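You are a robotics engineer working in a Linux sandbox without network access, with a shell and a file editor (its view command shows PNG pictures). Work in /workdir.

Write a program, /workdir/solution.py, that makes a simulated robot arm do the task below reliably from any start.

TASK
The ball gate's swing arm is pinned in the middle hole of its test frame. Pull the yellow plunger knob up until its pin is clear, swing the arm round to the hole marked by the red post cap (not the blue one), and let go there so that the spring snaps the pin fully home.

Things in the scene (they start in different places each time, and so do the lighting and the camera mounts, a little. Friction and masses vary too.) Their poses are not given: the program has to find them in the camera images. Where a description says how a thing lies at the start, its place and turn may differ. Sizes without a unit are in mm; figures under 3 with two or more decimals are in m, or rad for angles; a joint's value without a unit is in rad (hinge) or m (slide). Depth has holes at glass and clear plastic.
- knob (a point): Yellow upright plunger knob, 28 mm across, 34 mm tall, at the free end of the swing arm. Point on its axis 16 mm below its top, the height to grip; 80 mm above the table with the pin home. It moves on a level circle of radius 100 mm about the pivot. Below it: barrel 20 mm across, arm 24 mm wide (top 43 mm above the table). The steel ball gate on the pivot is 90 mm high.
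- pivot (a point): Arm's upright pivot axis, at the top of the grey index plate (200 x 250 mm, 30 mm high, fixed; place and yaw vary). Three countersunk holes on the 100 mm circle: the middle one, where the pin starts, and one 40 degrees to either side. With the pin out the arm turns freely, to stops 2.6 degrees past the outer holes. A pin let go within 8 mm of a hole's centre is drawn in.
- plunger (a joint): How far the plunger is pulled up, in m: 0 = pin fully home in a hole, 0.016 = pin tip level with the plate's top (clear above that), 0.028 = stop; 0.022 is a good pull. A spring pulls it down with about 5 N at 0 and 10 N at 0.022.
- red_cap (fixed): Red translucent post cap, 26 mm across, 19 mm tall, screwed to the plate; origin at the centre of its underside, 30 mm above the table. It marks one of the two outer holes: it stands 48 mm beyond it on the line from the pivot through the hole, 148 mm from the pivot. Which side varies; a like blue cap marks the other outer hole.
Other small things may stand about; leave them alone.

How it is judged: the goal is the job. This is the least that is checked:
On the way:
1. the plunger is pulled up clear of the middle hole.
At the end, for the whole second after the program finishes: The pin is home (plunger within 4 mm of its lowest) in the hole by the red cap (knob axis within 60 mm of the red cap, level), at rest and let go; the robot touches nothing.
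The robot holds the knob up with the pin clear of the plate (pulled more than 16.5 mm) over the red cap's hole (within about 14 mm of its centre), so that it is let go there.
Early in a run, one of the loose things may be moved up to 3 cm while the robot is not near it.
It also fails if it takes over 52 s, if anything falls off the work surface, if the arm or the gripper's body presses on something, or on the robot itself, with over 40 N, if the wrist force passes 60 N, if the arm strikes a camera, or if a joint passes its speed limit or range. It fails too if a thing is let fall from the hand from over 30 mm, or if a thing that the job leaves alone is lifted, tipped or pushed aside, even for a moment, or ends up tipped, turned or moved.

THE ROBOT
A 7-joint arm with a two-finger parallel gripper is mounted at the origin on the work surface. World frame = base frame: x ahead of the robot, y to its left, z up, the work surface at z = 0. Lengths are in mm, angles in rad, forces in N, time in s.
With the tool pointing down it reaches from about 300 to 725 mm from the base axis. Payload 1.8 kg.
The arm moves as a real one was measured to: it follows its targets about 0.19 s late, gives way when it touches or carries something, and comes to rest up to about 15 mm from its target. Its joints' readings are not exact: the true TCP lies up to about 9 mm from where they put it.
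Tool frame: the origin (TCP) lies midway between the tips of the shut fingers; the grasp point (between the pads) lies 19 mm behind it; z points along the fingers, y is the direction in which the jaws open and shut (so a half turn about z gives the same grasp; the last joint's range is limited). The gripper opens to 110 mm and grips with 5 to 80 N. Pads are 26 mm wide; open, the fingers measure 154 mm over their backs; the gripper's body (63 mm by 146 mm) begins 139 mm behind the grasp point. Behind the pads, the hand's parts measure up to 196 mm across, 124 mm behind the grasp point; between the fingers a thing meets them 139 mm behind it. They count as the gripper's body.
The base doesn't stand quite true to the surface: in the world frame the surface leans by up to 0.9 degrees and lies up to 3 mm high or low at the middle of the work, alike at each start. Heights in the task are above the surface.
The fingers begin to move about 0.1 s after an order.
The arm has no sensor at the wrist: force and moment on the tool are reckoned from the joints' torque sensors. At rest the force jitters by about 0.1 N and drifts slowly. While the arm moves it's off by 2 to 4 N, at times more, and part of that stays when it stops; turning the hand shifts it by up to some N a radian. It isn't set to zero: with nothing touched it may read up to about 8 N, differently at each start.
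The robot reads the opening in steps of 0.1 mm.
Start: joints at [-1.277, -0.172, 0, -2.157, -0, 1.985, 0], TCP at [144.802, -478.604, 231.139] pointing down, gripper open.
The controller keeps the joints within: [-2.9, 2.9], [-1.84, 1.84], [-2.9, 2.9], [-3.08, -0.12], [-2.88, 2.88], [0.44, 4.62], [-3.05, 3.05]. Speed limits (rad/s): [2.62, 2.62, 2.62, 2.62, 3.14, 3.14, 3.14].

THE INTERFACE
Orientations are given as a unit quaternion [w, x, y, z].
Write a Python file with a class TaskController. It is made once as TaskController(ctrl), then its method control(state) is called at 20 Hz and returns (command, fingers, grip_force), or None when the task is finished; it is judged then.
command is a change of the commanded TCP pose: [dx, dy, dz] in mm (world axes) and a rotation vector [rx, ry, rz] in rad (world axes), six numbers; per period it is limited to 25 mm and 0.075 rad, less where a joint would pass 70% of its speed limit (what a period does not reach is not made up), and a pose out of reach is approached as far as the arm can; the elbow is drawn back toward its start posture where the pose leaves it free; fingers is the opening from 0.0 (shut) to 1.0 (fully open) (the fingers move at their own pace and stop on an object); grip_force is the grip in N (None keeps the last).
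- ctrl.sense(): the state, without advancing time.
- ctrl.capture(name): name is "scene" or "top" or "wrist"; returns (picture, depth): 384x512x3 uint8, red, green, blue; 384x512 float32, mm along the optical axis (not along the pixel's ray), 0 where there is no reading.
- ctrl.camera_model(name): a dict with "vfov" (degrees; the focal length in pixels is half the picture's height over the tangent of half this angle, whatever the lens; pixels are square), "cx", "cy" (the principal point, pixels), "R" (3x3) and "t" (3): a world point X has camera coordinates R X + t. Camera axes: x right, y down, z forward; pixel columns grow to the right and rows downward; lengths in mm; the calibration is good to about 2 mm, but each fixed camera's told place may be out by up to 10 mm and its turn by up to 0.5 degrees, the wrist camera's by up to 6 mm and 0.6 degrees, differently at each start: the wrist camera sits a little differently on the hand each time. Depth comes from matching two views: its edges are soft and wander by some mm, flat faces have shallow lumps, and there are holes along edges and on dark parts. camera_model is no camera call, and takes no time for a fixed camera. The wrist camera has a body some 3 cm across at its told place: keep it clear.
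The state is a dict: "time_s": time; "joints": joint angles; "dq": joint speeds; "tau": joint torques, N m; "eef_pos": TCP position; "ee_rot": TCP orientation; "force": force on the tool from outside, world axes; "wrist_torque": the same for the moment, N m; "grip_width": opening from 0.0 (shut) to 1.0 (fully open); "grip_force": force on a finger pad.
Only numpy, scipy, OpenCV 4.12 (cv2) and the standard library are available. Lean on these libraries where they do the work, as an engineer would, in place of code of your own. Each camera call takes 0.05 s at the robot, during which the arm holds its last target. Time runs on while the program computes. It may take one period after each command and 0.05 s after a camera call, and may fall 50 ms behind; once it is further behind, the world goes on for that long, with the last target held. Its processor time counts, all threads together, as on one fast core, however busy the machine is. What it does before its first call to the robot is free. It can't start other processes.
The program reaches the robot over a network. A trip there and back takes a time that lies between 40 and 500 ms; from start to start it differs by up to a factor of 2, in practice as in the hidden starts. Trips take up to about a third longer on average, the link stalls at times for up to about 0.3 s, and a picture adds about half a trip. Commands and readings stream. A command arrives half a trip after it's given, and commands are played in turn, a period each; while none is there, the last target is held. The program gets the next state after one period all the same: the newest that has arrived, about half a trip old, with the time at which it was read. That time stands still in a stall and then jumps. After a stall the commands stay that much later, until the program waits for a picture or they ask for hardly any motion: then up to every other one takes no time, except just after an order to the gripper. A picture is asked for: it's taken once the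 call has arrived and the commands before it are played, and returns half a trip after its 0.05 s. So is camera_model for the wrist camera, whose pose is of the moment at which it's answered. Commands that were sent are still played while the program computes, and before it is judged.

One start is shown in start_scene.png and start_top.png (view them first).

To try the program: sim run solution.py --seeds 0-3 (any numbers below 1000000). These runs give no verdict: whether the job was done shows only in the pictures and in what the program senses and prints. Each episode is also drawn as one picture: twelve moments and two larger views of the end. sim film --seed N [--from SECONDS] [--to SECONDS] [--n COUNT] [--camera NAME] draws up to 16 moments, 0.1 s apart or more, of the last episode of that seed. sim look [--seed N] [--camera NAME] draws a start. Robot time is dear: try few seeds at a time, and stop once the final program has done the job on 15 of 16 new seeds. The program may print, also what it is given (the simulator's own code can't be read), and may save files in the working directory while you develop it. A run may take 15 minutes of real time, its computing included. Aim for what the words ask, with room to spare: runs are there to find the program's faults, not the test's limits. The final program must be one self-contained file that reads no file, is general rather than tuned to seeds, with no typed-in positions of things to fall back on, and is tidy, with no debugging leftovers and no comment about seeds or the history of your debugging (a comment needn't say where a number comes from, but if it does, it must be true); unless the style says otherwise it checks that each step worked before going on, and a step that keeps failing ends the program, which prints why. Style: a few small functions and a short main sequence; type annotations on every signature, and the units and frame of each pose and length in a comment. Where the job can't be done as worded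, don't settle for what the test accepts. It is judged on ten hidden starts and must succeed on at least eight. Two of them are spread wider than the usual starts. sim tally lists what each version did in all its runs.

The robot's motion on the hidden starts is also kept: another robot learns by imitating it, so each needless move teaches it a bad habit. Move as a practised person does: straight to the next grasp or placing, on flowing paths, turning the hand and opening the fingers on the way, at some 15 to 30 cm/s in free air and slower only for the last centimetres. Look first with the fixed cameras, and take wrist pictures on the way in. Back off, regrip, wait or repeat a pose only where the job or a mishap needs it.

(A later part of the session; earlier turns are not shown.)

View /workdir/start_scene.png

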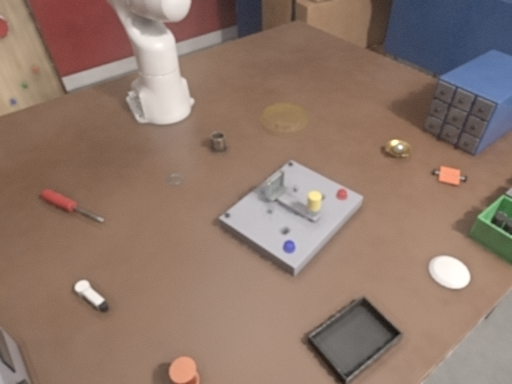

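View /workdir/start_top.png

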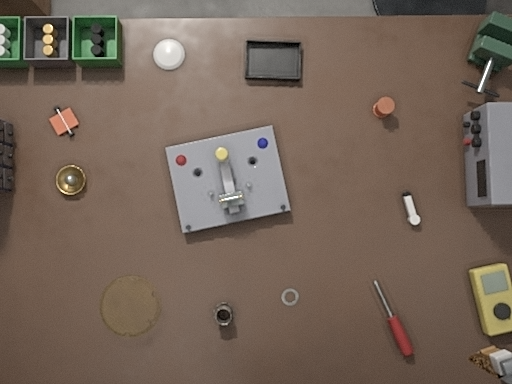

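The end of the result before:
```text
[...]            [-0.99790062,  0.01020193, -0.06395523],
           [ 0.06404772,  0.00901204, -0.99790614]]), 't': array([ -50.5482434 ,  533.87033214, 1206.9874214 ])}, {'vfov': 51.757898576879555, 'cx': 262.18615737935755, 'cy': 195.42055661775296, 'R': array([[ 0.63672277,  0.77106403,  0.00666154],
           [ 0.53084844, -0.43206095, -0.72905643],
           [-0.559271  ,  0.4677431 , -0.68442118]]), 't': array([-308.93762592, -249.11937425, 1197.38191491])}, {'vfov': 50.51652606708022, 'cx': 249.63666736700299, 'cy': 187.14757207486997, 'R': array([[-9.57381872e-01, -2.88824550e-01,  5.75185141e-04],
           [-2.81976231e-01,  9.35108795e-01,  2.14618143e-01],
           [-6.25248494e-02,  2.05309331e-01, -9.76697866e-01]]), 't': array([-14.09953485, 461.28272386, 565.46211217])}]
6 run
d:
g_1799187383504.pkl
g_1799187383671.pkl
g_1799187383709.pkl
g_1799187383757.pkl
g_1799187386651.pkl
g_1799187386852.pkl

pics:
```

```bash
cd /workdir; cat > v.py <<'E'
import pickle,glob,numpy as np,cv2
from scipy.spatial.transform import Rotation as Ro
def cloud(d,m):
    f=192/np.tan(np.radians(m['vfov'])/2); v,u=np.mgrid[:384,:512]
    P=np.stack([(u-m['cx'])/f*d,(v-m['cy'])/f*d,d],-1); return (P-m['t'])@m['R']
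rows=[]
for fn in sorted(glob.glob('d/g_*')):
    o=pickle.load(open(fn,'rb')); r=[]
    for n in('top','scene'):
        im,d,m=o[n]; z=cloud(d,m)[...,2]
        c=cv2.applyColorMap(np.clip((z+10)*2.2,0,255).astype('u1'),cv2.COLORMAP_TURBO); c[d==0]=0
        r+=[im[...,::-1],c]
    rows.append(np.hstack(r))
cv2.imwrite('a.png',np.vstack(rows[:3]));cv2.imwrite('b.png',np.vstack(rows[3:]))
st=o['st'];R=Ro.from_quat(np.roll(st['ee_rot'],-1)).as_matrix();m=o['wrist'][2]
print(R, R.T@(-m['R'].T@m['t']-st['eef_pos']), R.T@m['R'].T)
cv2.imwrite('w.png',o['wrist'][0][...,::-1])
E
python3 v.py
```

View /workdir/a.png

View /workdir/b.png

View /workdir/w.png

```text
[[ 2.89825993e-01 -9.57079194e-01  5.56987362e-04]
 [-9.57077204e-01 -2.89826526e-01 -1.95182448e-03]
 [ 2.02948032e-03  3.26095618e-05 -9.99997940e-01]] [  71.73992795   14.43523674 -221.14722285] [[-1.04551452e-03 -9.76259814e-01 -2.16600282e-01]
 [ 9.99999305e-01 -1.13866590e-03  3.05262609e-04]
 [-5.44650973e-04 -2.16599812e-01  9.76260326e-01]]
```

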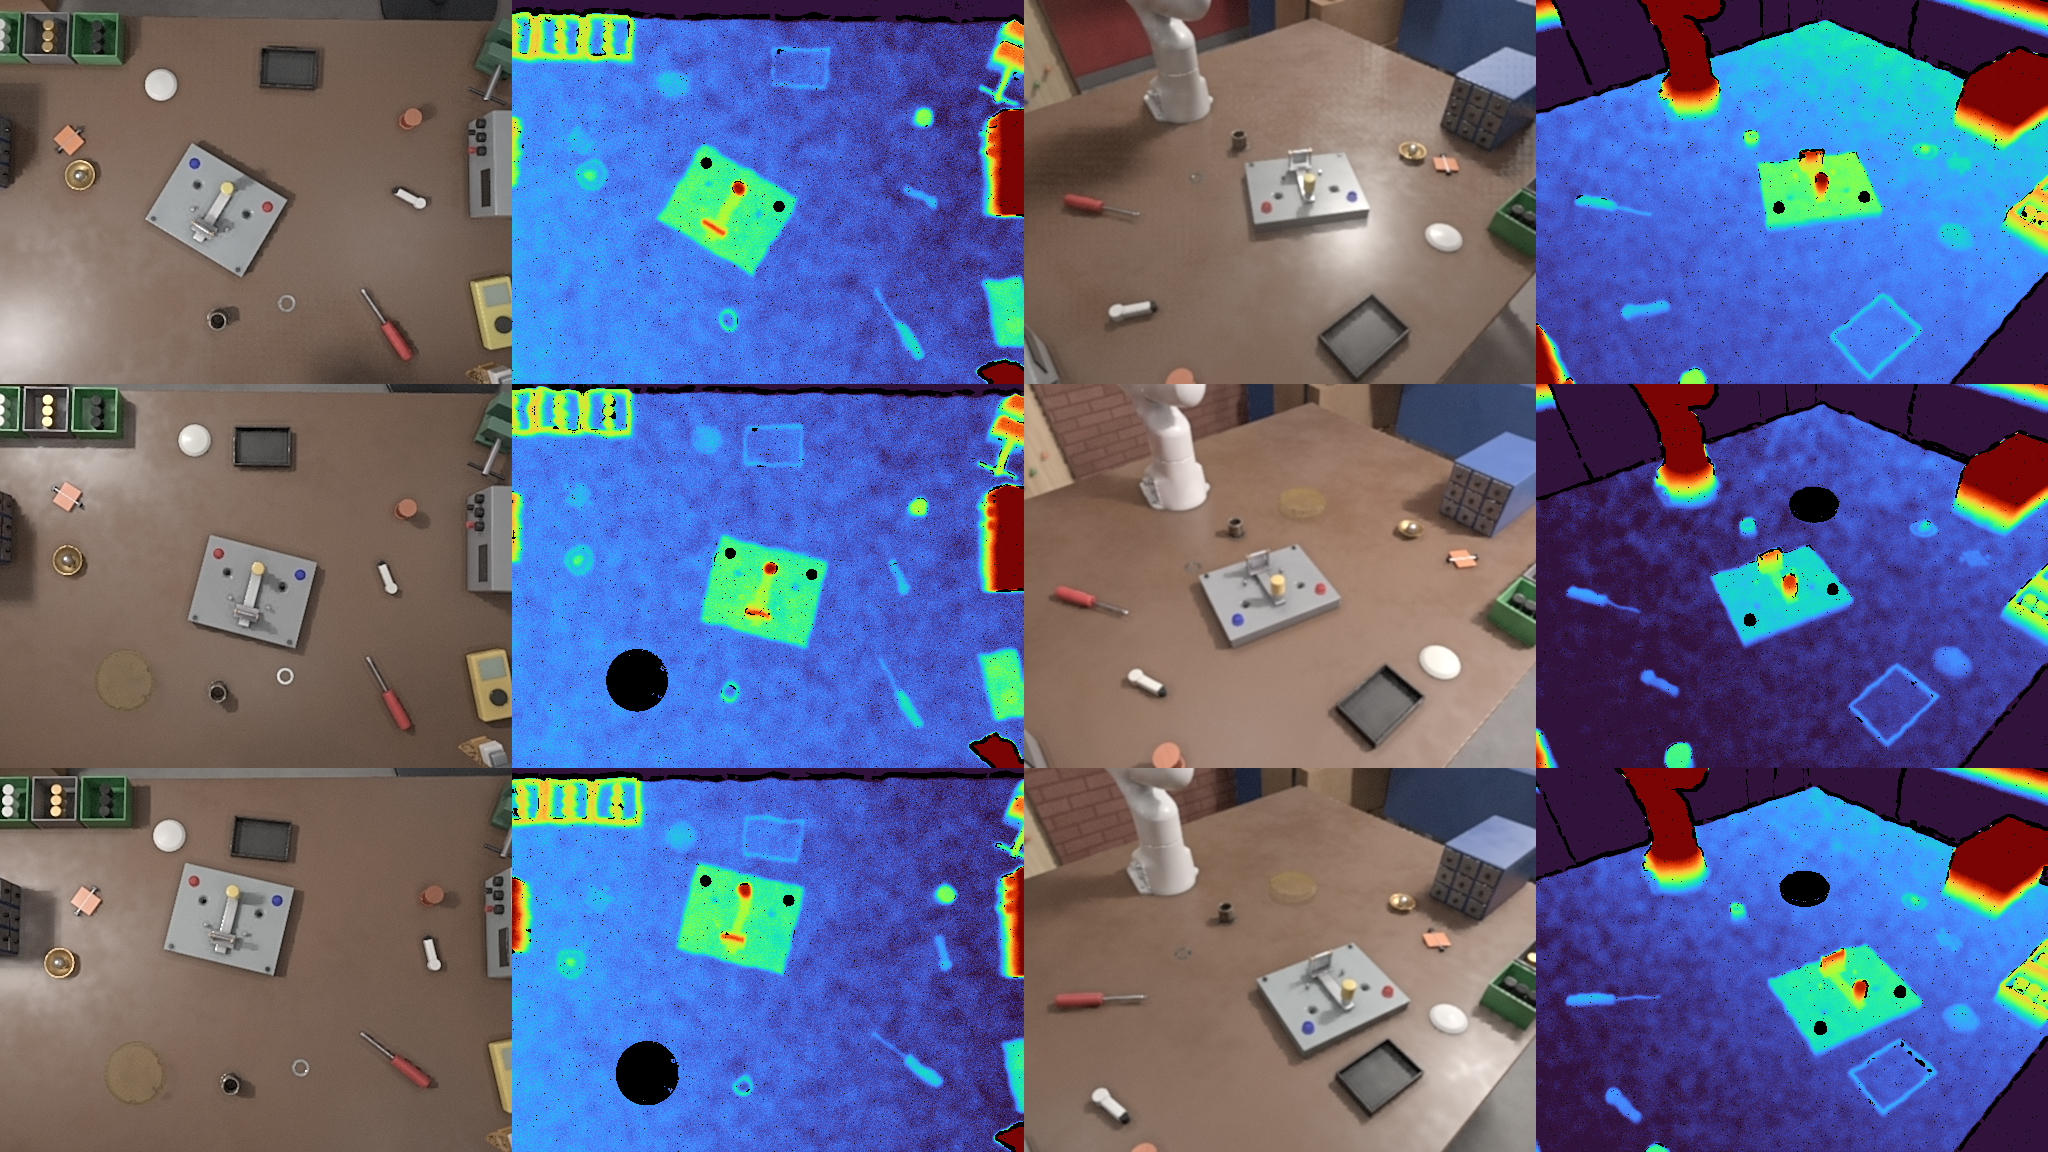

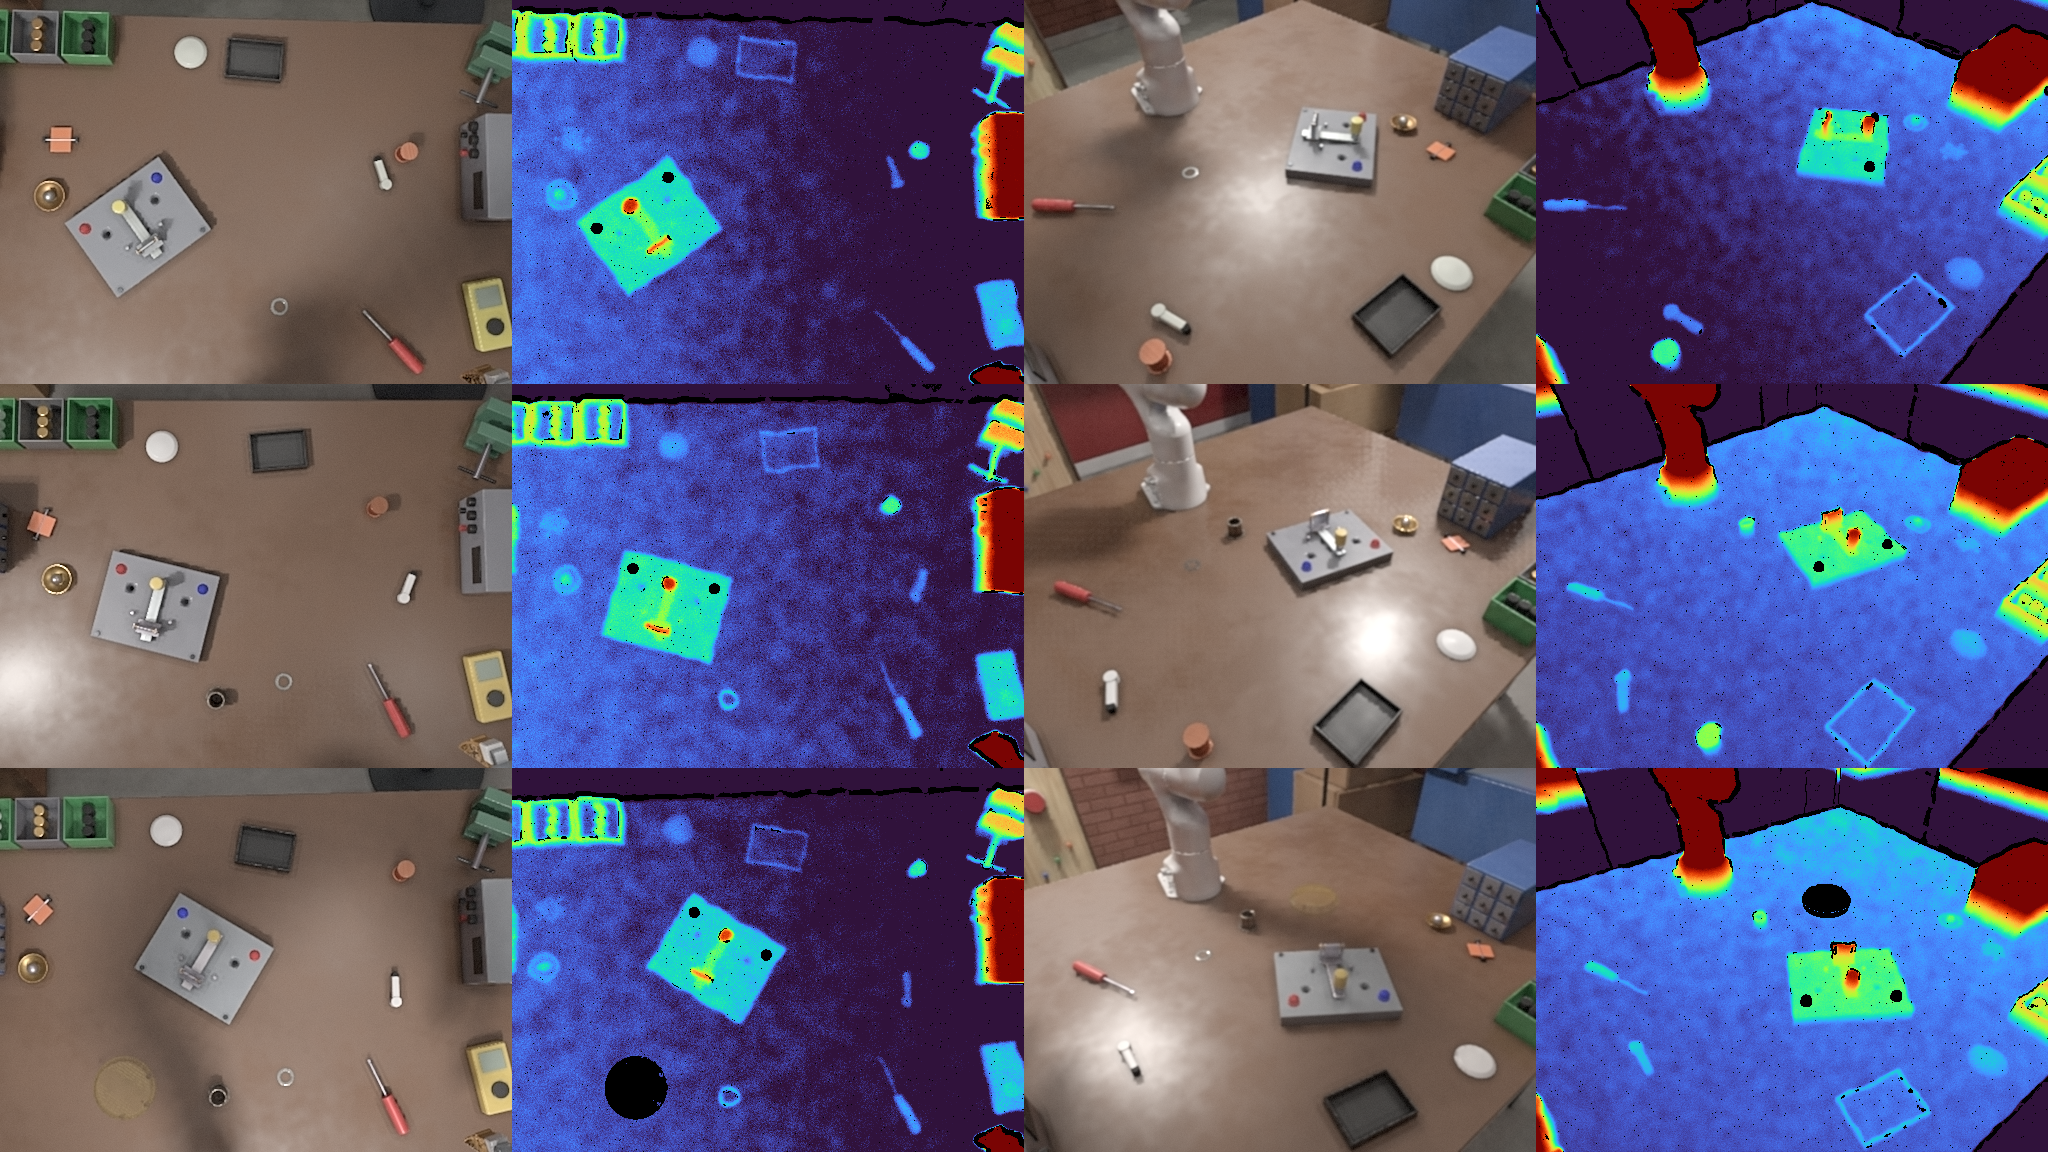

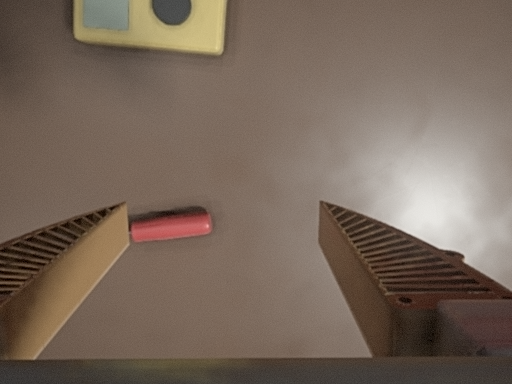

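```bash
cd /workdir; cat > v2.py <<'E'
import pickle,glob,numpy as np,cv2
exec(open('v.py').read().split('rows=[]')[0])
rows=[]
for fn in sorted(glob.glob('d/g_*')):
    o=pickle.load(open(fn,'rb')); im,d,m=o['top']; P=cloud(d,m)
    h,s,v=cv2.split(cv2.cvtColor(im,cv2.COLOR_RGB2HSV))
    for nm,k in dict(y=(h>17)&(h<36)&(s>55)&(v>90),r=((h<6)|(h>170))&(s>110),b=(h>105)&(h<130)&(s>110)).items():
        n,l,stt,c=cv2.connectedComponentsWithStats(k.astype('u1'))
        for i in range(1,n):
            if 30<stt[i,4]<300 and 60<c[i][0]<330 and 90<c[i][1]<260:
                print(nm,stt[i,4],c[i].round(),[np.median(x[l==i]) for x in (h,s,v)],np.median(P[l==i],0).round())
                if nm=='y': cc=c[i].astype(int)
    print()
    rows.append(cv2.resize(im[cc[1]-60:cc[1]+100,max(cc[0]-80,0):max(cc[0]-80,0)+160,::-1],None,fx=4,fy=4,interpolation=cv2.INTER_CUBIC))
cv2.imwrite('a.png',np.vstack([np.hstack(rows[:3]),np.hstack(rows[3:])]))
E
python3 v2.py
```

View /workdir/a.png

```text
y 133 [228. 188.] [np.float64(25.0), np.float64(77.0), np.float64(215.0)] [544.  -2.  94.]
r 66 [267. 207.] [np.float64(0.0), np.float64(123.0), np.float64(149.5)] [ 455.  -67. 1229.]
b 72 [194. 163.] [np.float64(118.0), np.float64(137.0), np.float64(136.0)] [ 455.  -67. 1229.]

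y 136 [258. 184.] [np.float64(21.0), np.float64(80.0), np.float64(213.0)] [530. -76.  97.]
y 62 [ 66. 185.] [np.float64(18.0), np.float64(105.0), np.float64(161.5)] [527. 367.  21.]
r 67 [218. 169.] [np.float64(0.0), np.float64(127.0), np.float64(136.0)] [ 479.  -79. 1245.]
b 77 [300. 190.] [np.float64(119.0), np.float64(138.0), np.float64(126.0)] [ 479.  -79. 1245.]

y 148 [233. 124.] [np.float64(22.0), np.float64(84.5), np.float64(215.0)] [674.  12.  93.]
r 61 [194. 113.] [np.float64(0.0), np.float64(123.0), np.float64(140.0)] [ 450.  -75. 1213.]
b 75 [277. 132.] [np.float64(118.0), np.float64(136.0), np.float64(129.0)] [ 450.  -75. 1213.]

y 140 [120. 206.] [np.float64(26.0), np.float64(79.0), np.float64(225.0)] [499. 220.  90.]
r 70 [ 85. 228.] [np.float64(0.0), np.float64(128.0), np.float64(152.5)] [ 449.  -44. 1208.]
b 81 [156. 177.] [np.float64(119.0), np.float64(140.0), np.float64(137.0)] [ 449.  -44. 1208.]

y 141 [157. 199.] [np.float64(22.0), np.float64(82.0), np.float64(226.0)] [513. 141.  90.]
r 69 [121. 185.] [np.float64(0.0), np.float64(127.0), np.float64(145.0)] [ 455.  -67. 1238.]
b 75 [202. 205.] [np.float64(119.0), np.float64(140.0), np.float64(130.0)] [ 455.  -67. 1238.]

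y 127 [214. 168.] [np.float64(21.0), np.float64(83.0), np.float64(180.0)] [601.  18.  84.]
r 63 [254. 187.] [np.float64(0.0), np.float64(126.0), np.float64(166.0)] [ 467.  -74. 1229.]
b 78 [182. 144.] [np.float64(119.0), np.float64(145.0), np.float64(147.0)] [ 467.  -74. 1229.]
```

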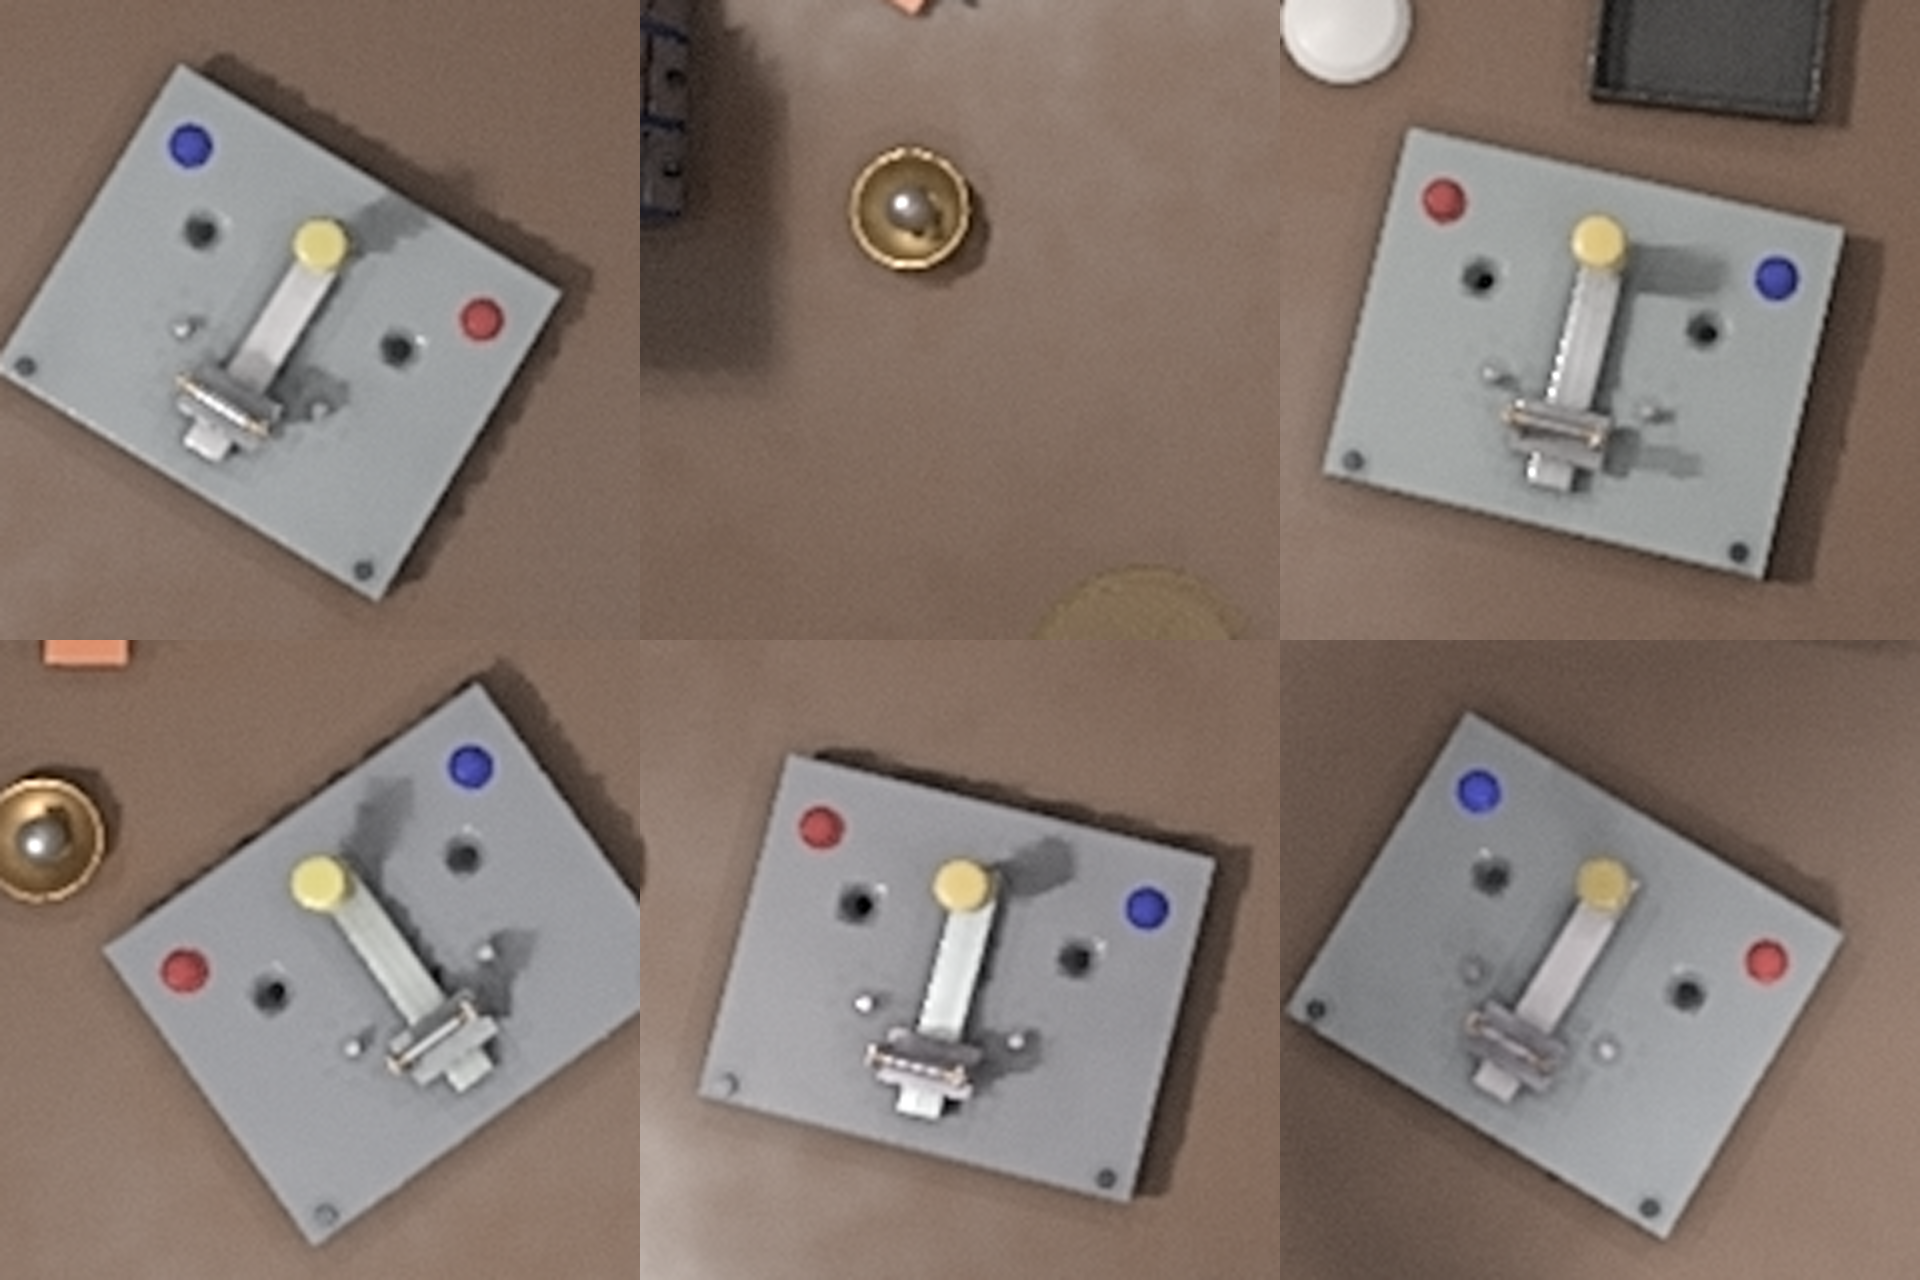

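```bash
cd /workdir; cat > probe.py <<'E'
import numpy as np, cv2, pickle, time
from scipy.spatial.transform import Rotation as Ro
def cloud(d,m):
    f=192/np.tan(np.radians(m['vfov'])/2); v,u=np.mgrid[:384,:512]
    P=np.stack([(u-m['cx'])/f*d,(v-m['cy'])/f*d,d],-1); return (P-m['t'])@m['R']
def hit(c,z,m):
    f=192/np.tan(np.radians(m['vfov'])/2); r=np.array([(c[0]-m['cx'])/f,(c[1]-m['cy'])/f,1])@m['R'];o=-m['t']@m['R'];return o+r*(z-o[2])/r[2]
class TaskController:
    def __init__(s, ctrl): s.c=ctrl; s.g=s.run(); s.log=[]; s.pics=[]
    def control(s, st):
        s.st=st; r=next(s.g,None); s.log.append((st,s.p.copy(),s.yaw))
        if r is None: pickle.dump((s.log,s.pics),open('/workdir/d/p_%d.pkl'%s.k[0],'wb'))
        return r
    def pic(s):
        a=s.c.capture('wrist'); st=s.c.sense(); s.pics.append((*a,s.c.camera_model('wrist'),st))
    def go(s,p,yaw,T,f):
        p0,y0=s.p.copy(),s.yaw;n=int(T*20)
        for i in range(1,n+1):
            u=(1-np.cos(np.pi*i/n))/2; q=p0+(p-p0)*u;y=y0+(yaw-y0)*u
            c=[*(q-s.p),0,0,y-s.yaw]; s.p,s.yaw=q,y
            yield c,f,30
    def run(s):
        s.p=s.st['eef_pos'].copy(); R=Ro.from_quat(np.roll(s.st['ee_rot'],-1)).as_matrix(); s.yaw=np.arctan2(R[1,0],R[0,0])
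        im,d=s.c.capture('top');m=s.c.camera_model('top');P=cloud(d,m)
        h,sa,v=cv2.split(cv2.cvtColor(im,cv2.COLOR_RGB2HSV));o={}
        for nm,k in dict(y=(h>17)&(h<36)&(sa>55)&(v>90)&(abs(P[...,2]-90)<30),r=((h<6)|(h>170))&(sa>110)&(d==0),b=(h>105)&(h<130)&(sa>110)&(d==0)).items():
            n,l,stt,c=cv2.connectedComponentsWithStats(k.astype('u1'));i=1+np.argmax(stt[1:,4]);o[nm]=hit(c[i],92 if nm=='y' else 40,m)
        s.k=k=o['y'];e=o['r']-o['b'];e*=np.sign(e[1]);yaw=np.arctan2(-e[0],e[1]);print(o,yaw)
        f=.7
        yield from s.go(np.array([k[0],k[1],145]),yaw,3.6,f)
        s.pic()
        yield from s.go(s.p,yaw,1,f)
        s.pic()
        yield from s.go(np.array([k[0],k[1],75]),yaw,1,f)
        yield from s.go(s.p,yaw,1,f)
        s.pic()
        for dlt in ([3,0,0],[0,3,0],[0,0,3],[-6,-6,0],[0,0,20]):
            yield from s.go(s.p+dlt,yaw,.3,f)
            yield from s.go(s.p,yaw,.8,f)
E
sim run probe.py --seeds 0-2
cat > v3.py <<'E'
import pickle,glob,numpy as np,cv2
from scipy.spatial.transform import Rotation as Ro
np.set_printoptions(precision=1,suppress=True,linewidth=200)
exec(open('v.py').read().split('rows=[]')[0])
rows=[]
for fn in sorted(glob.glob('d/p_*')):
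    log,pics=pickle.load(open(fn,'rb'));print(fn)
    for st,p,y in log[::5]:
        R=Ro.from_quat(np.roll(st['ee_rot'],-1));E=R*(Ro.from_euler('z',y)*Ro.from_euler('x',np.pi)).inv()
        print('%.2f'%st['time_s'],p,st['eef_pos']-p,np.degrees(E.as_rotvec()),st['force'])
    im,d,m,st=pics[0];z=cloud(d,m)[...,2]
    c=cv2.applyColorMap(np.clip((z+10)*1.2,0,255).astype('u1'),cv2.COLORMAP_TURBO); c[d==0]=0
    rows.append(np.hstack([im[...,::-1],c,pics[2][0][...,::-1]]))
cv2.imwrite('a.png',np.vstack(rows))
E
python3 v3.py; python3 -c "import matplotlib"
```

View /workdir/a.png

```text
seed 0: ran (15.57 s)
  peaks (forces smoothed over 0.04 s; joint_speed as a share of its limit): {'wrist_N': 0.68, 'joint_speed': 0.15}
  printed:
    {'y': array([ 5.44058016e+02, -4.54799235e-01,  9.20000000e+01]), 'r': array([507.25087589, -86.73485716,  40.        ]), 'b': array([603.50768792,  77.51333274,  40.        ])} -0.5300951896436185
seed 1: ran (15.54 s)
  peaks (forces smoothed over 0.04 s; joint_speed as a share of its limit): {'wrist_N': 0.69, 'joint_speed': 0.26}
  printed:
    {'y': array([499.52218181, 219.6872164 ,  92.        ]), 'r': array([452.29338288, 305.13823023,  40.        ]), 'b': array([565.02066689, 152.8983042 ,  40.        ])} 0.6373662611343046
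seed 2: ran (15.87 s)
  peaks (forces smoothed over 0.04 s; joint_speed as a share of its limit): {'wrist_N': 0.67, 'joint_speed': 0.21}
  printed:
    {'y': array([673.89925326,  12.88435536,  92.        ]), 'r': array([709.31011686, 105.07953764,  40.        ]), 'b': array([664.29558513, -80.35027651,  40.        ])} -0.23815093582730484
seed 0 drawn, picture: /workdir/pics/film_9_0.png
seed 1 drawn, picture: /workdir/pics/film_9_1.png
seed 2 drawn, picture: /workdir/pics/film_9_2.png
3 run
d/p_499.pkl
0.00 [ 145.2 -478.8  231.9] [-0.2 -0.3  0. ] [-0.1 -0.  -0.1] [-0.1 -3.5 -1.1]
0.46 [ 151.1 -467.2  230.5] [ -6.1 -11.9   1.5] [-0.1 -0.  -1.9] [-0.3 -3.4 -1.2]
0.73 [ 165.1 -439.6  227.1] [-18.9 -39.2   4.9] [-0.1 -0.  -6.1] [-1.4 -3.4 -1.6]
0.97 [ 186.5 -397.4  221.8] [-31.8 -73.4   7.4] [  0.2   0.2 -11. ] [-0.7 -3.1 -0.2]
1.24 [ 214.4 -342.4  215. ] [-42.5 -97.3   9.5] [  0.6   0.9 -14.5] [ 0.7 -3.  -1.9]
1.47 [ 247.4 -277.4  206.9] [ -55.  -121.6   13.9] [  0.6   1.4 -18.4] [ 0.9 -3.6 -1.4]
1.74 [ 283.9 -205.3  197.9] [ -58.5 -129.9   16.1] [  0.6   1.6 -20.1] [ 0.8 -3.  -0.9]
1.99 [ 322.3 -129.7  188.5] [ -64.1 -140.8   17.9] [  0.5   1.6 -22. ] [ 1.3 -1.8  0.1]
2.24 [360.7 -54.1 179.1] [ -66.1 -140.6   18.8] [  0.2   1.7 -22.5] [ 2.1 -0.1 -0.7]
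2.48 [397.2  18.  170.1] [ -67.7 -138.2   19.9] [ -0.4   1.3 -22.4] [ 1.8  0.4 -1. ]
2.73 [430.2  83.  162. ] [ -68.1 -130.4   19.3] [ -1.2   0.1 -20.9] [ 0.4  1.7 -2.1]
2.98 [458.1 137.9 155.2] [ -63.9 -115.9   17.6] [ -1.3  -0.7 -18.6] [ 0.8  1.9 -1.4]
3.24 [479.5 180.2 149.9] [-53.  -89.5  16. ] [ -0.3  -0.7 -15.2] [ 1.2  3.3 -2.5]
3.49 [493.5 207.8 146.5] [-40.7 -65.2  12.6] [ -0.1  -0.4 -11. ] [ 1.6  3.5 -3. ]
3.73 [499.4 219.4 145. ] [-26.6 -37.9   8.1] [ 0.  -0.  -6.5] [ 0.9  4.1 -1.8]
4.55 [499.5 219.7 145. ] [-3.1  1.2 -0.2] [ 0.5  0.2 -1.1] [-1.4  4.  -2.1]
4.77 [499.5 219.7 145. ] [-3.   1.2 -0.2] [ 0.5  0.2 -1.1] [-1.5  4.3 -1.9]
5.05 [499.5 219.7 145. ] [-2.7  0.7 -0.3] [ 0.5  0.2 -1. ] [-1.2  3.9 -1.2]
5.28 [499.5 219.7 145. ] [-2.6  0.5 -0.4] [ 0.4  0.2 -1. ] [-0.8  4.5 -0.7]
6.11 [499.5 219.7 138.3] [-2.3  0.3  6.1] [ 0.3  0.1 -0.9] [-1.7  4.3 -0.3]
6.33 [499.5 219.7 115.5] [-2.2  0.1 28.9] [ 0.3  0.1 -1. ] [-2.   4.6 -0.4]
6.61 [499.5 219.7  89.4] [-2.4  0.6 48.5] [ 0.3  0.5 -1. ] [0.7 4.4 0.2]
6.83 [499.5 219.7  75.4] [-0.7  2.  41.2] [ 0.5  0.5 -0.8] [ 0.1  5.7 -0.1]
7.09 [499.5 219.7  75. ] [-1.4  1.7 13. ] [ 0.5  0.8 -0.5] [-0.   3.8 -0.9]
7.35 [499.5 219.7  75. ] [-1.8  1.7  1.3] [ 0.5  1.1 -0.5] [-0.6  3.7 -0.1]
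7.61 [499.5 219.7  75. ] [-1.3  1.5  0.9] [ 0.3  1.  -0.4] [-1.1  4.2  0.1]
7.86 [499.5 219.7  75. ] [-1.   1.   0.7] [ 0.2  0.9 -0.4] [-0.3  4.   0.5]
8.68 [501.8 219.7  75. ] [-2.9  0.1  0.3] [-0.   0.8 -0.4] [-0.3  4.1  1. ]
8.93 [502.5 219.7  75. ] [-3.5 -0.1  0.3] [-0.   0.8 -0.4] [-0.6  4.2  1. ]
9.17 [502.5 219.7  75. ] [-2.7 -1.1  0.3] [-0.1  0.7 -0.5] [-0.3  3.6  0.5]
9.43 [502.5 219.7  75. ] [-2.4 -1.7  0.2] [-0.2  0.7 -0.5] [-0.5  4.5  0.1]
9.66 [502.5 220.4  75. ] [-2.3 -2.6  0.1] [-0.3  0.6 -0.5] [-0.3  4.5  0.7]
9.92 [502.5 222.7  75. ] [-2.2 -5.2  0. ] [-0.3  0.6 -0.5] [-0.9  4.6  0.4]
10.16 [502.5 222.7  75. ] [-2.3 -4.6 -0. ] [-0.4  0.6 -0.4] [-0.1  3.7  0.5]
10.42 [502.5 222.7  75. ] [-2.9 -3.1 -0. ] [-0.5  0.5 -0.2] [ 0.5  3.7 -0.2]
10.68 [502.5 222.7  75. ] [-2.7 -3.6 -0.1] [-0.5  0.5 -0.2] [ 0.6  3.9 -0.5]
10.92 [502.5 222.7  77.8] [-2.6 -3.8 -2.9] [-0.6  0.5 -0.3] [ 1.   4.  -0.6]
11.17 [502.5 222.7  78. ] [-2.5 -4.  -3.1] [-0.6  0.5 -0.2] [ 1.3  3.9 -0.6]
11.43 [502.5 222.7  78. ] [-1.1 -3.6 -2.1] [-0.6  0.3 -0.2] [ 1.1  3.6 -1. ]
11.67 [502.5 222.7  78. ] [-0.7 -3.6 -1.8] [-0.6  0.3 -0.2] [ 1.   3.3 -1.2]
11.92 [499.5 219.7  78. ] [ 2.3 -0.7 -1.9] [-0.7  0.2 -0.2] [ 0.8  3.3 -1.4]
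12.16 [496.5 216.7  78. ] [ 5.4  2.1 -1.9] [-0.7  0.2 -0.2] [ 1.1  3.1 -1.2]
12.43 [496.5 216.7  78. ] [ 6.1  0.3 -2. ] [-0.7  0.2 -0.4] [ 0.2  3.8 -0.2]
12.66 [496.5 216.7  78. ] [ 6.4 -1.3 -2.2] [-0.8  0.2 -0.5] [-0.4  5.   0.7]
12.92 [496.5 216.7  79.3] [ 6.2 -1.  -3.6] [-0.8  0.2 -0.5] [-0.3  4.9  0.6]
13.17 [496.5 216.7  98. ] [  6.2  -1.1 -22.3] [-0.8  0.2 -0.5] [-0.3  4.9  0.6]
13.42 [496.5 216.7  98. ] [  7.4  -0.8 -19.7] [-0.7 -0.  -0.5] [-0.2  4.3 -0.7]
13.67 [496.5 216.7  98. ] [11.3  0.6 -5.5] [-0.4 -1.1 -0.5] [ 0.8  4.5 -1.4]
13.93 [496.5 216.7  98. ] [11.5  0.6 -2.6] [-0.3 -1.2 -0.5] [ 0.5  5.4 -3.5]
d/p_544.pkl
0.00 [ 145.3 -478.9  232. ] [-0.2 -0.2  0. ] [-0.1 -0.  -0. ] [ 2.1  2.4 -4. ]
0.48 [ 151.9 -471.   230.5] [-6.8 -8.2  1.5] [-0.1 -0.  -0.7] [ 2.1  2.  -4.1]
0.75 [ 167.6 -452.1  227.1] [-21.6 -26.8   4.9] [-0.1 -0.  -2.3] [ 1.9  2.6 -4.3]
1.01 [ 191.7 -423.1  221.8] [-36.1 -49.9   7.9] [ 0.1  0.2 -3.6] [ 1.3  2.  -4.5]
1.24 [ 223.1 -385.5  215. ] [-52.1 -69.6  10.2] [ 0.6  0.7 -4.8] [ 0.5  1.5 -4.3]
1.48 [ 260.3 -340.9  206.9] [-66.  -84.3  14.1] [ 0.9  1.1 -6.1] [-0.4  1.6 -4.9]
1.76 [ 301.4 -291.6  197.9] [-69.8 -89.9  15.9] [ 0.9  1.2 -6.6] [ 0.1  2.8 -5.8]
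2.01 [ 344.6 -239.8  188.5] [-74.1 -94.9  17.1] [ 0.8  1.3 -7.2] [-1.8  2.4 -4.7]
2.24 [ 387.7 -188.   179.1] [-78.3 -99.   18.2] [ 0.5  1.3 -7.6] [-1.3  2.4 -4.1]
2.51 [ 428.9 -138.6  170.1] [-75.  -92.   18.4] [ 0.   1.1 -7.1] [-1.3  1.2 -4.9]
2.76 [466.  -94.1 162. ] [-74.2 -84.8  18.9] [-0.8  0.6 -6.6] [-1.2  2.2 -4.5]
3.01 [497.4 -56.4 155.2] [-69.3 -72.7  15.5] [-0.7  0.3 -5.8] [-3.3  2.  -5.5]
3.26 [521.5 -27.5 149.9] [-57.3 -55.4  13.9] [ 0.1 -0.1 -4.9] [-2.6  2.6 -4.1]
3.51 [537.3  -8.6 146.5] [-43.7 -39.   10.8] [ 0.3  0.1 -3.4] [-3.2  2.9 -4.6]
3.74 [543.9  -0.7 145. ] [-28.8 -21.4   7. ] [ 0.4  0.2 -1.8] [-4.   2.4 -5.2]
4.56 [544.1  -0.5 145. ] [-4.8  2.5  0.4] [0.7 0.3 0.4] [-3.2  2.  -4.9]
4.83 [544.1  -0.5 145. ] [-4.7  2.5  0.4] [0.7 0.3 0.4] [-3.5  1.9 -4.7]
5.07 [544.1  -0.5 145. ] [-4.7  2.1  0.4] [0.7 0.3 0.4] [-3.6  2.  -5. ]
5.32 [544.1  -0.5 145. ] [-4.7  2.   0.3] [0.6 0.3 0.4] [-3.8  1.8 -4.9]
6.14 [544.1  -0.5 138.3] [-4.6  1.8  6.9] [0.5 0.3 0.4] [-3.5  1.8 -4.9]
6.39 [544.1  -0.5 115.5] [-4.6  1.7 29.6] [0.5 0.3 0.4] [-3.1  1.6 -4.6]
6.62 [544.1  -0.5  89.4] [-3.   2.2 49.9] [0.7 0.4 0.4] [-3.9  2.2 -2.7]
6.89 [544.1  -0.5  75.4] [-0.4  2.5 38.8] [0.8 0.4 0.4] [-3.3  2.8 -2.6]
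7.14 [544.1  -0.5  75. ] [-1.1  2.7 13. ] [0.9 0.6 0.4] [-3.5  3.1 -3.4]
7.39 [544.1  -0.5  75. ] [-1.4  2.9  1.2] [0.9 0.8 0.4] [-2.5  1.4 -4.4]
7.64 [544.1  -0.5  75. ] [-1.1  2.5  0.8] [0.8 0.8 0.4] [-1.9  1.9 -4.3]
7.89 [544.1  -0.5  75. ] [-1.1  2.1  0.6] [0.7 0.8 0.4] [-1.6  2.2 -4.2]
8.70 [546.3  -0.5  75. ] [-3.3  1.3  0.3] [0.5 0.8 0.4] [-2.1  2.3 -3.7]
8.97 [547.1  -0.5  75. ] [-4.1  1.1  0.3] [0.5 0.8 0.4] [-2.4  2.  -3.6]
9.20 [547.1  -0.5  75. ] [-3.7  0.8  0.3] [0.4 0.7 0.4] [-2.7  1.8 -3.6]
9.45 [547.1  -0.5  75. ] [-3.7  0.5  0.3] [0.3 0.7 0.4] [-2.8  2.  -3.7]
9.72 [547.1   0.3  75. ] [-3.7 -0.5  0.2] [0.2 0.7 0.4] [-2.9  1.4 -3.8]
9.97 [547.1   2.5  75. ] [-3.7 -3.1  0.1] [0.2 0.7 0.4] [-3.   0.9 -3.4]
10.22 [547.1   2.5  75. ] [-3.6 -2.5  0.1] [0.1 0.7 0.5] [-2.9  0.6 -3.7]
10.47 [547.1   2.5  75. ] [-3.7 -0.5  0.1] [0.1 0.7 0.7] [-2.6  1.3 -3.7]
10.70 [547.1   2.5  75. ] [-3.6 -0.9  0. ] [0.  0.7 0.7] [-2.4  1.3 -3.6]
10.93 [547.1   2.5  77.8] [-3.7 -1.3 -2.8] [-0.   0.7  0.7] [-2.9  1.6 -3.4]
11.21 [547.1   2.5  78. ] [-3.6 -1.4 -3. ] [-0.1  0.7  0.7] [-3.   1.6 -3.7]
11.47 [547.1   2.5  78. ] [-3.1 -1.5 -2.6] [-0.1  0.7  0.7] [-3.6  1.7 -4.5]
11.70 [547.1   2.5  78. ] [-2.7 -1.7 -2.4] [-0.2  0.6  0.7] [-3.4  2.  -4.5]
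11.97 [544.1  -0.5  78. ] [ 0.3  1.2 -2.4] [-0.2  0.6  0.7] [-3.   2.2 -4.5]
12.22 [541.1  -3.5  78. ] [ 3.3  4.  -2.4] [-0.2  0.6  0.7] [-3.1  2.2 -4.7]
12.47 [541.1  -3.5  78. ] [ 3.3  1.2 -2.4] [-0.3  0.6  0.4] [-2.9  2.9 -4.6]
12.71 [541.1  -3.5  78. ] [ 3.2 -2.1 -2.4] [-0.3  0.6  0.1] [-2.2  3.3 -4.5]
12.97 [541.1  -3.5  79.3] [ 3.2 -1.8 -3.8] [-0.3  0.6  0.1] [-2.1  2.7 -4.3]
13.22 [541.1  -3.5  98. ] [  3.2  -1.9 -22.4] [-0.4  0.6  0.2] [-2.   2.7 -4.3]
13.47 [541.1  -3.5  98. ] [  3.9  -2.  -20.9] [-0.4  0.5  0.1] [-3.9  2.7 -5.7]
13.72 [541.1  -3.5  98. ] [ 8.8 -2.2 -7.2] [-0.5 -0.7  0.1] [-2.6  1.6 -5.7]
13.97 [541.1  -3.5  98. ] [ 9.3 -2.3 -3.3] [-0.5 -0.9  0.2] [-3.6  2.8 -4.9]
d/p_673.pkl
0.00 [ 145.3 -478.9  232. ] [-0.3 -0.2  0. ] [-0.1 -0.  -0. ] [-0.2 -0.4 -3.7]
0.51 [ 154.1 -470.7  230.5] [-9.  -8.4  1.5] [-0.1 -0.  -1. ] [-0.1 -0.5 -3.6]
0.76 [ 175.  -451.3  227.1] [-29.  -27.5   4.9] [-0.1 -0.  -3.3] [-0.5 -0.8 -3.7]
1.01 [ 206.9 -421.6  221.8] [-51.  -52.9   8.9] [-0.   0.1 -5.6] [-1.1 -2.2 -3. ]
1.26 [ 248.5 -382.9  215. ] [-70.8 -72.7  10.5] [ 0.5  0.7 -7.2] [-0.1 -1.2 -3.3]
1.51 [ 297.7 -337.1  206.9] [-86.7 -85.9  14.1] [ 0.8  1.2 -8.8] [-1.1 -2.1 -4.2]
1.75 [ 352.3 -286.4  197.9] [-98.9 -97.4  17. ] [  0.7   1.2 -10.3] [-0.8 -3.2 -4.8]
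2.01 [ 409.5 -233.1  188.5] [-104.1 -101.5   18. ] [  0.4   1.2 -11. ] [-0.7 -1.4 -3.9]
2.23 [ 466.7 -179.9  179.1] [-115.8 -109.1   21.4] [ -0.    1.  -12.1] [-1.4 -1.7 -4. ]
2.52 [ 521.2 -129.2  170.1] [-110.6  -95.    19.8] [ -0.8   0.5 -10.9] [-0.5  0.5 -5. ]
2.76 [570.5 -83.4 162. ] [-106.8  -85.5   19.6] [ -0.1  -0.  -10.6] [-0.3  1.1 -4.3]
3.01 [612.  -44.7 155.2] [-96.6 -74.3  19. ] [ 0.1 -0.1 -9.3] [-1.2 -0.6 -4. ]
3.27 [644.  -14.9 149.9] [-77.4 -59.   15.9] [ 0.2 -0.5 -7.2] [-0.2 -0.8 -2.7]
3.50 [664.9   4.5 146.5] [-55.6 -41.8  11.6] [ 0.5 -1.3 -5.3] [-0.1 -1.6 -3.3]
3.73 [673.6  12.7 145. ] [-34.3 -22.7   6.8] [ 0.8 -1.3 -3. ] [-1.   0.2 -3.8]
4.65 [673.9  12.9 145. ] [ 1.9  3.4 -0.3] [ 0.7 -1.1 -0.5] [ 1.   1.4 -2. ]
4.88 [673.9  12.9 145. ] [ 2.   3.1 -0.3] [ 0.7 -1.1 -0.5] [ 1.2  1.2 -1.9]
5.15 [673.9  12.9 145. ] [ 2.4  0.4 -1.1] [ 0.1 -1.1 -0.6] [ 0.6  1.2 -2.9]
5.37 [673.9  12.9 145. ] [ 3.  -1.6 -1.7] [-0.4 -1.1 -0.6] [-0.8  1.8 -2.4]
6.29 [673.9  12.9 138.3] [ 3.9 -2.7  4.1] [-0.7 -1.  -0.5] [-0.9  1.4 -2. ]
6.56 [673.9  12.9 115.5] [ 3.9 -2.9 26.8] [-0.7 -1.  -0.5] [-0.9  1.2 -2.1]
6.81 [673.9  12.9  89.4] [ 2.8 -3.4 49.3] [-0.8 -0.7 -0.5] [ 1.   0.5 -1.7]
7.05 [673.9  12.9  75.4] [-0.4 -3.3 43.6] [-0.8  0.2 -0.5] [-0.6  0.2 -2.4]
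7.30 [673.9  12.9  75. ] [-0.7 -3.1 15.2] [-0.8  0.5 -0.5] [-0.4  0.1 -3.4]
7.55 [673.9  12.9  75. ] [-1.2 -3.1  1.1] [-0.8  0.7 -0.5] [-1.1  0.3 -3.7]
7.81 [673.9  12.9  75. ] [-0.8 -2.9  0.4] [-0.7  0.6 -0.5] [-1.   0.4 -3.7]
8.03 [673.9  12.9  75. ] [-0.7 -2.8  0.1] [-0.7  0.6 -0.5] [-0.7  0.1 -3.4]
8.97 [676.1  12.9  75. ] [-3.  -2.9 -0.5] [-0.7  0.6 -0.5] [-0.3 -0.  -3.4]
9.22 [676.9  12.9  75. ] [-3.7 -2.9 -0.5] [-0.7  0.6 -0.5] [-0.3 -0.1 -3.7]
9.47 [676.9  12.9  75. ] [-3.8 -3.  -0.7] [-0.8  0.7 -0.5] [-0.5 -0.  -3.4]
9.62 [676.9  12.9  75. ] [-3.8 -3.  -0.7] [-0.8  0.7 -0.5] [-0.7 -0.  -3.2]
9.97 [676.9  13.6  75. ] [-3.8 -3.7 -0.9] [-0.8  0.7 -0.5] [-0.8 -0.1 -3.3]
10.22 [676.9  15.9  75. ] [-3.8 -6.  -1. ] [-0.8  0.7 -0.5] [-0.5 -0.1 -3.5]
10.46 [676.9  15.9  75. ] [-3.8 -5.8 -1.1] [-0.8  0.7 -0.5] [-0.6 -0.4 -3.6]
10.72 [676.9  15.9  75. ] [-3.8 -3.1 -1.2] [-0.7  0.7 -0.4] [ 0.6  0.2 -4. ]
10.97 [676.9  15.9  75. ] [-3.9 -2.7 -1.2] [-0.8  0.7 -0.4] [ 0.5 -0.8 -4.1]
11.22 [676.9  15.9  77.8] [-3.9 -3.1 -4.1] [-0.8  0.7 -0.5] [ 0.7 -0.8 -3.8]
11.47 [676.9  15.9  78. ] [-3.9 -3.1 -4.3] [-0.8  0.7 -0.5] [ 0.3 -1.1 -3.6]
11.72 [676.9  15.9  78. ] [-3.  -3.  -3.5] [-0.8  0.6 -0.5] [ 0.6 -1.  -3.9]
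11.97 [676.9  15.9  78. ] [-2.  -3.  -2.7] [-0.7  0.5 -0.5] [ 0.8 -0.5 -3.4]
12.22 [673.9  12.9  78. ] [ 1.   0.  -2.7] [-0.7  0.5 -0.5] [ 0.9 -0.6 -3.6]
12.47 [670.9   9.9  78. ] [ 3.9  3.  -2.7] [-0.7  0.5 -0.5] [ 0.9 -0.5 -3.5]
12.72 [670.9   9.9  78. ] [ 4.   1.7 -2.8] [-0.8  0.5 -0.5] [ 1.  -0.4 -3.2]
12.97 [670.9   9.9  78. ] [ 4.  -2.8 -2.8] [-0.8  0.5 -0.5] [-0.2  0.4 -3.3]
13.22 [670.9   9.9  79.3] [ 4.  -2.9 -4.2] [-0.8  0.5 -0.5] [-0.4  0.4 -3.7]
13.47 [670.9   9.9  98. ] [  4.   -2.8 -22.8] [-0.8  0.5 -0.5] [-0.4  0.2 -3.7]
13.72 [670.9   9.9  98. ] [  5.1  -2.8 -20. ] [-0.8  0.3 -0.5] [-0.3  0.2 -5.9]
13.97 [670.9   9.9  98. ] [10.4 -2.7 -4.7] [-0.7 -1.  -0.5] [-0.4  1.2 -5. ]
14.22 [670.9   9.9  98. ] [10.9 -2.8 -1.9] [-0.7 -1.2 -0.5] [ 0.2  0.7 -5.3]
Traceback (most recent call last):
  File "<string>", line 1, in <module>
    import matplotlib
ModuleNotFoundError: No module named 'matplotlib'
```

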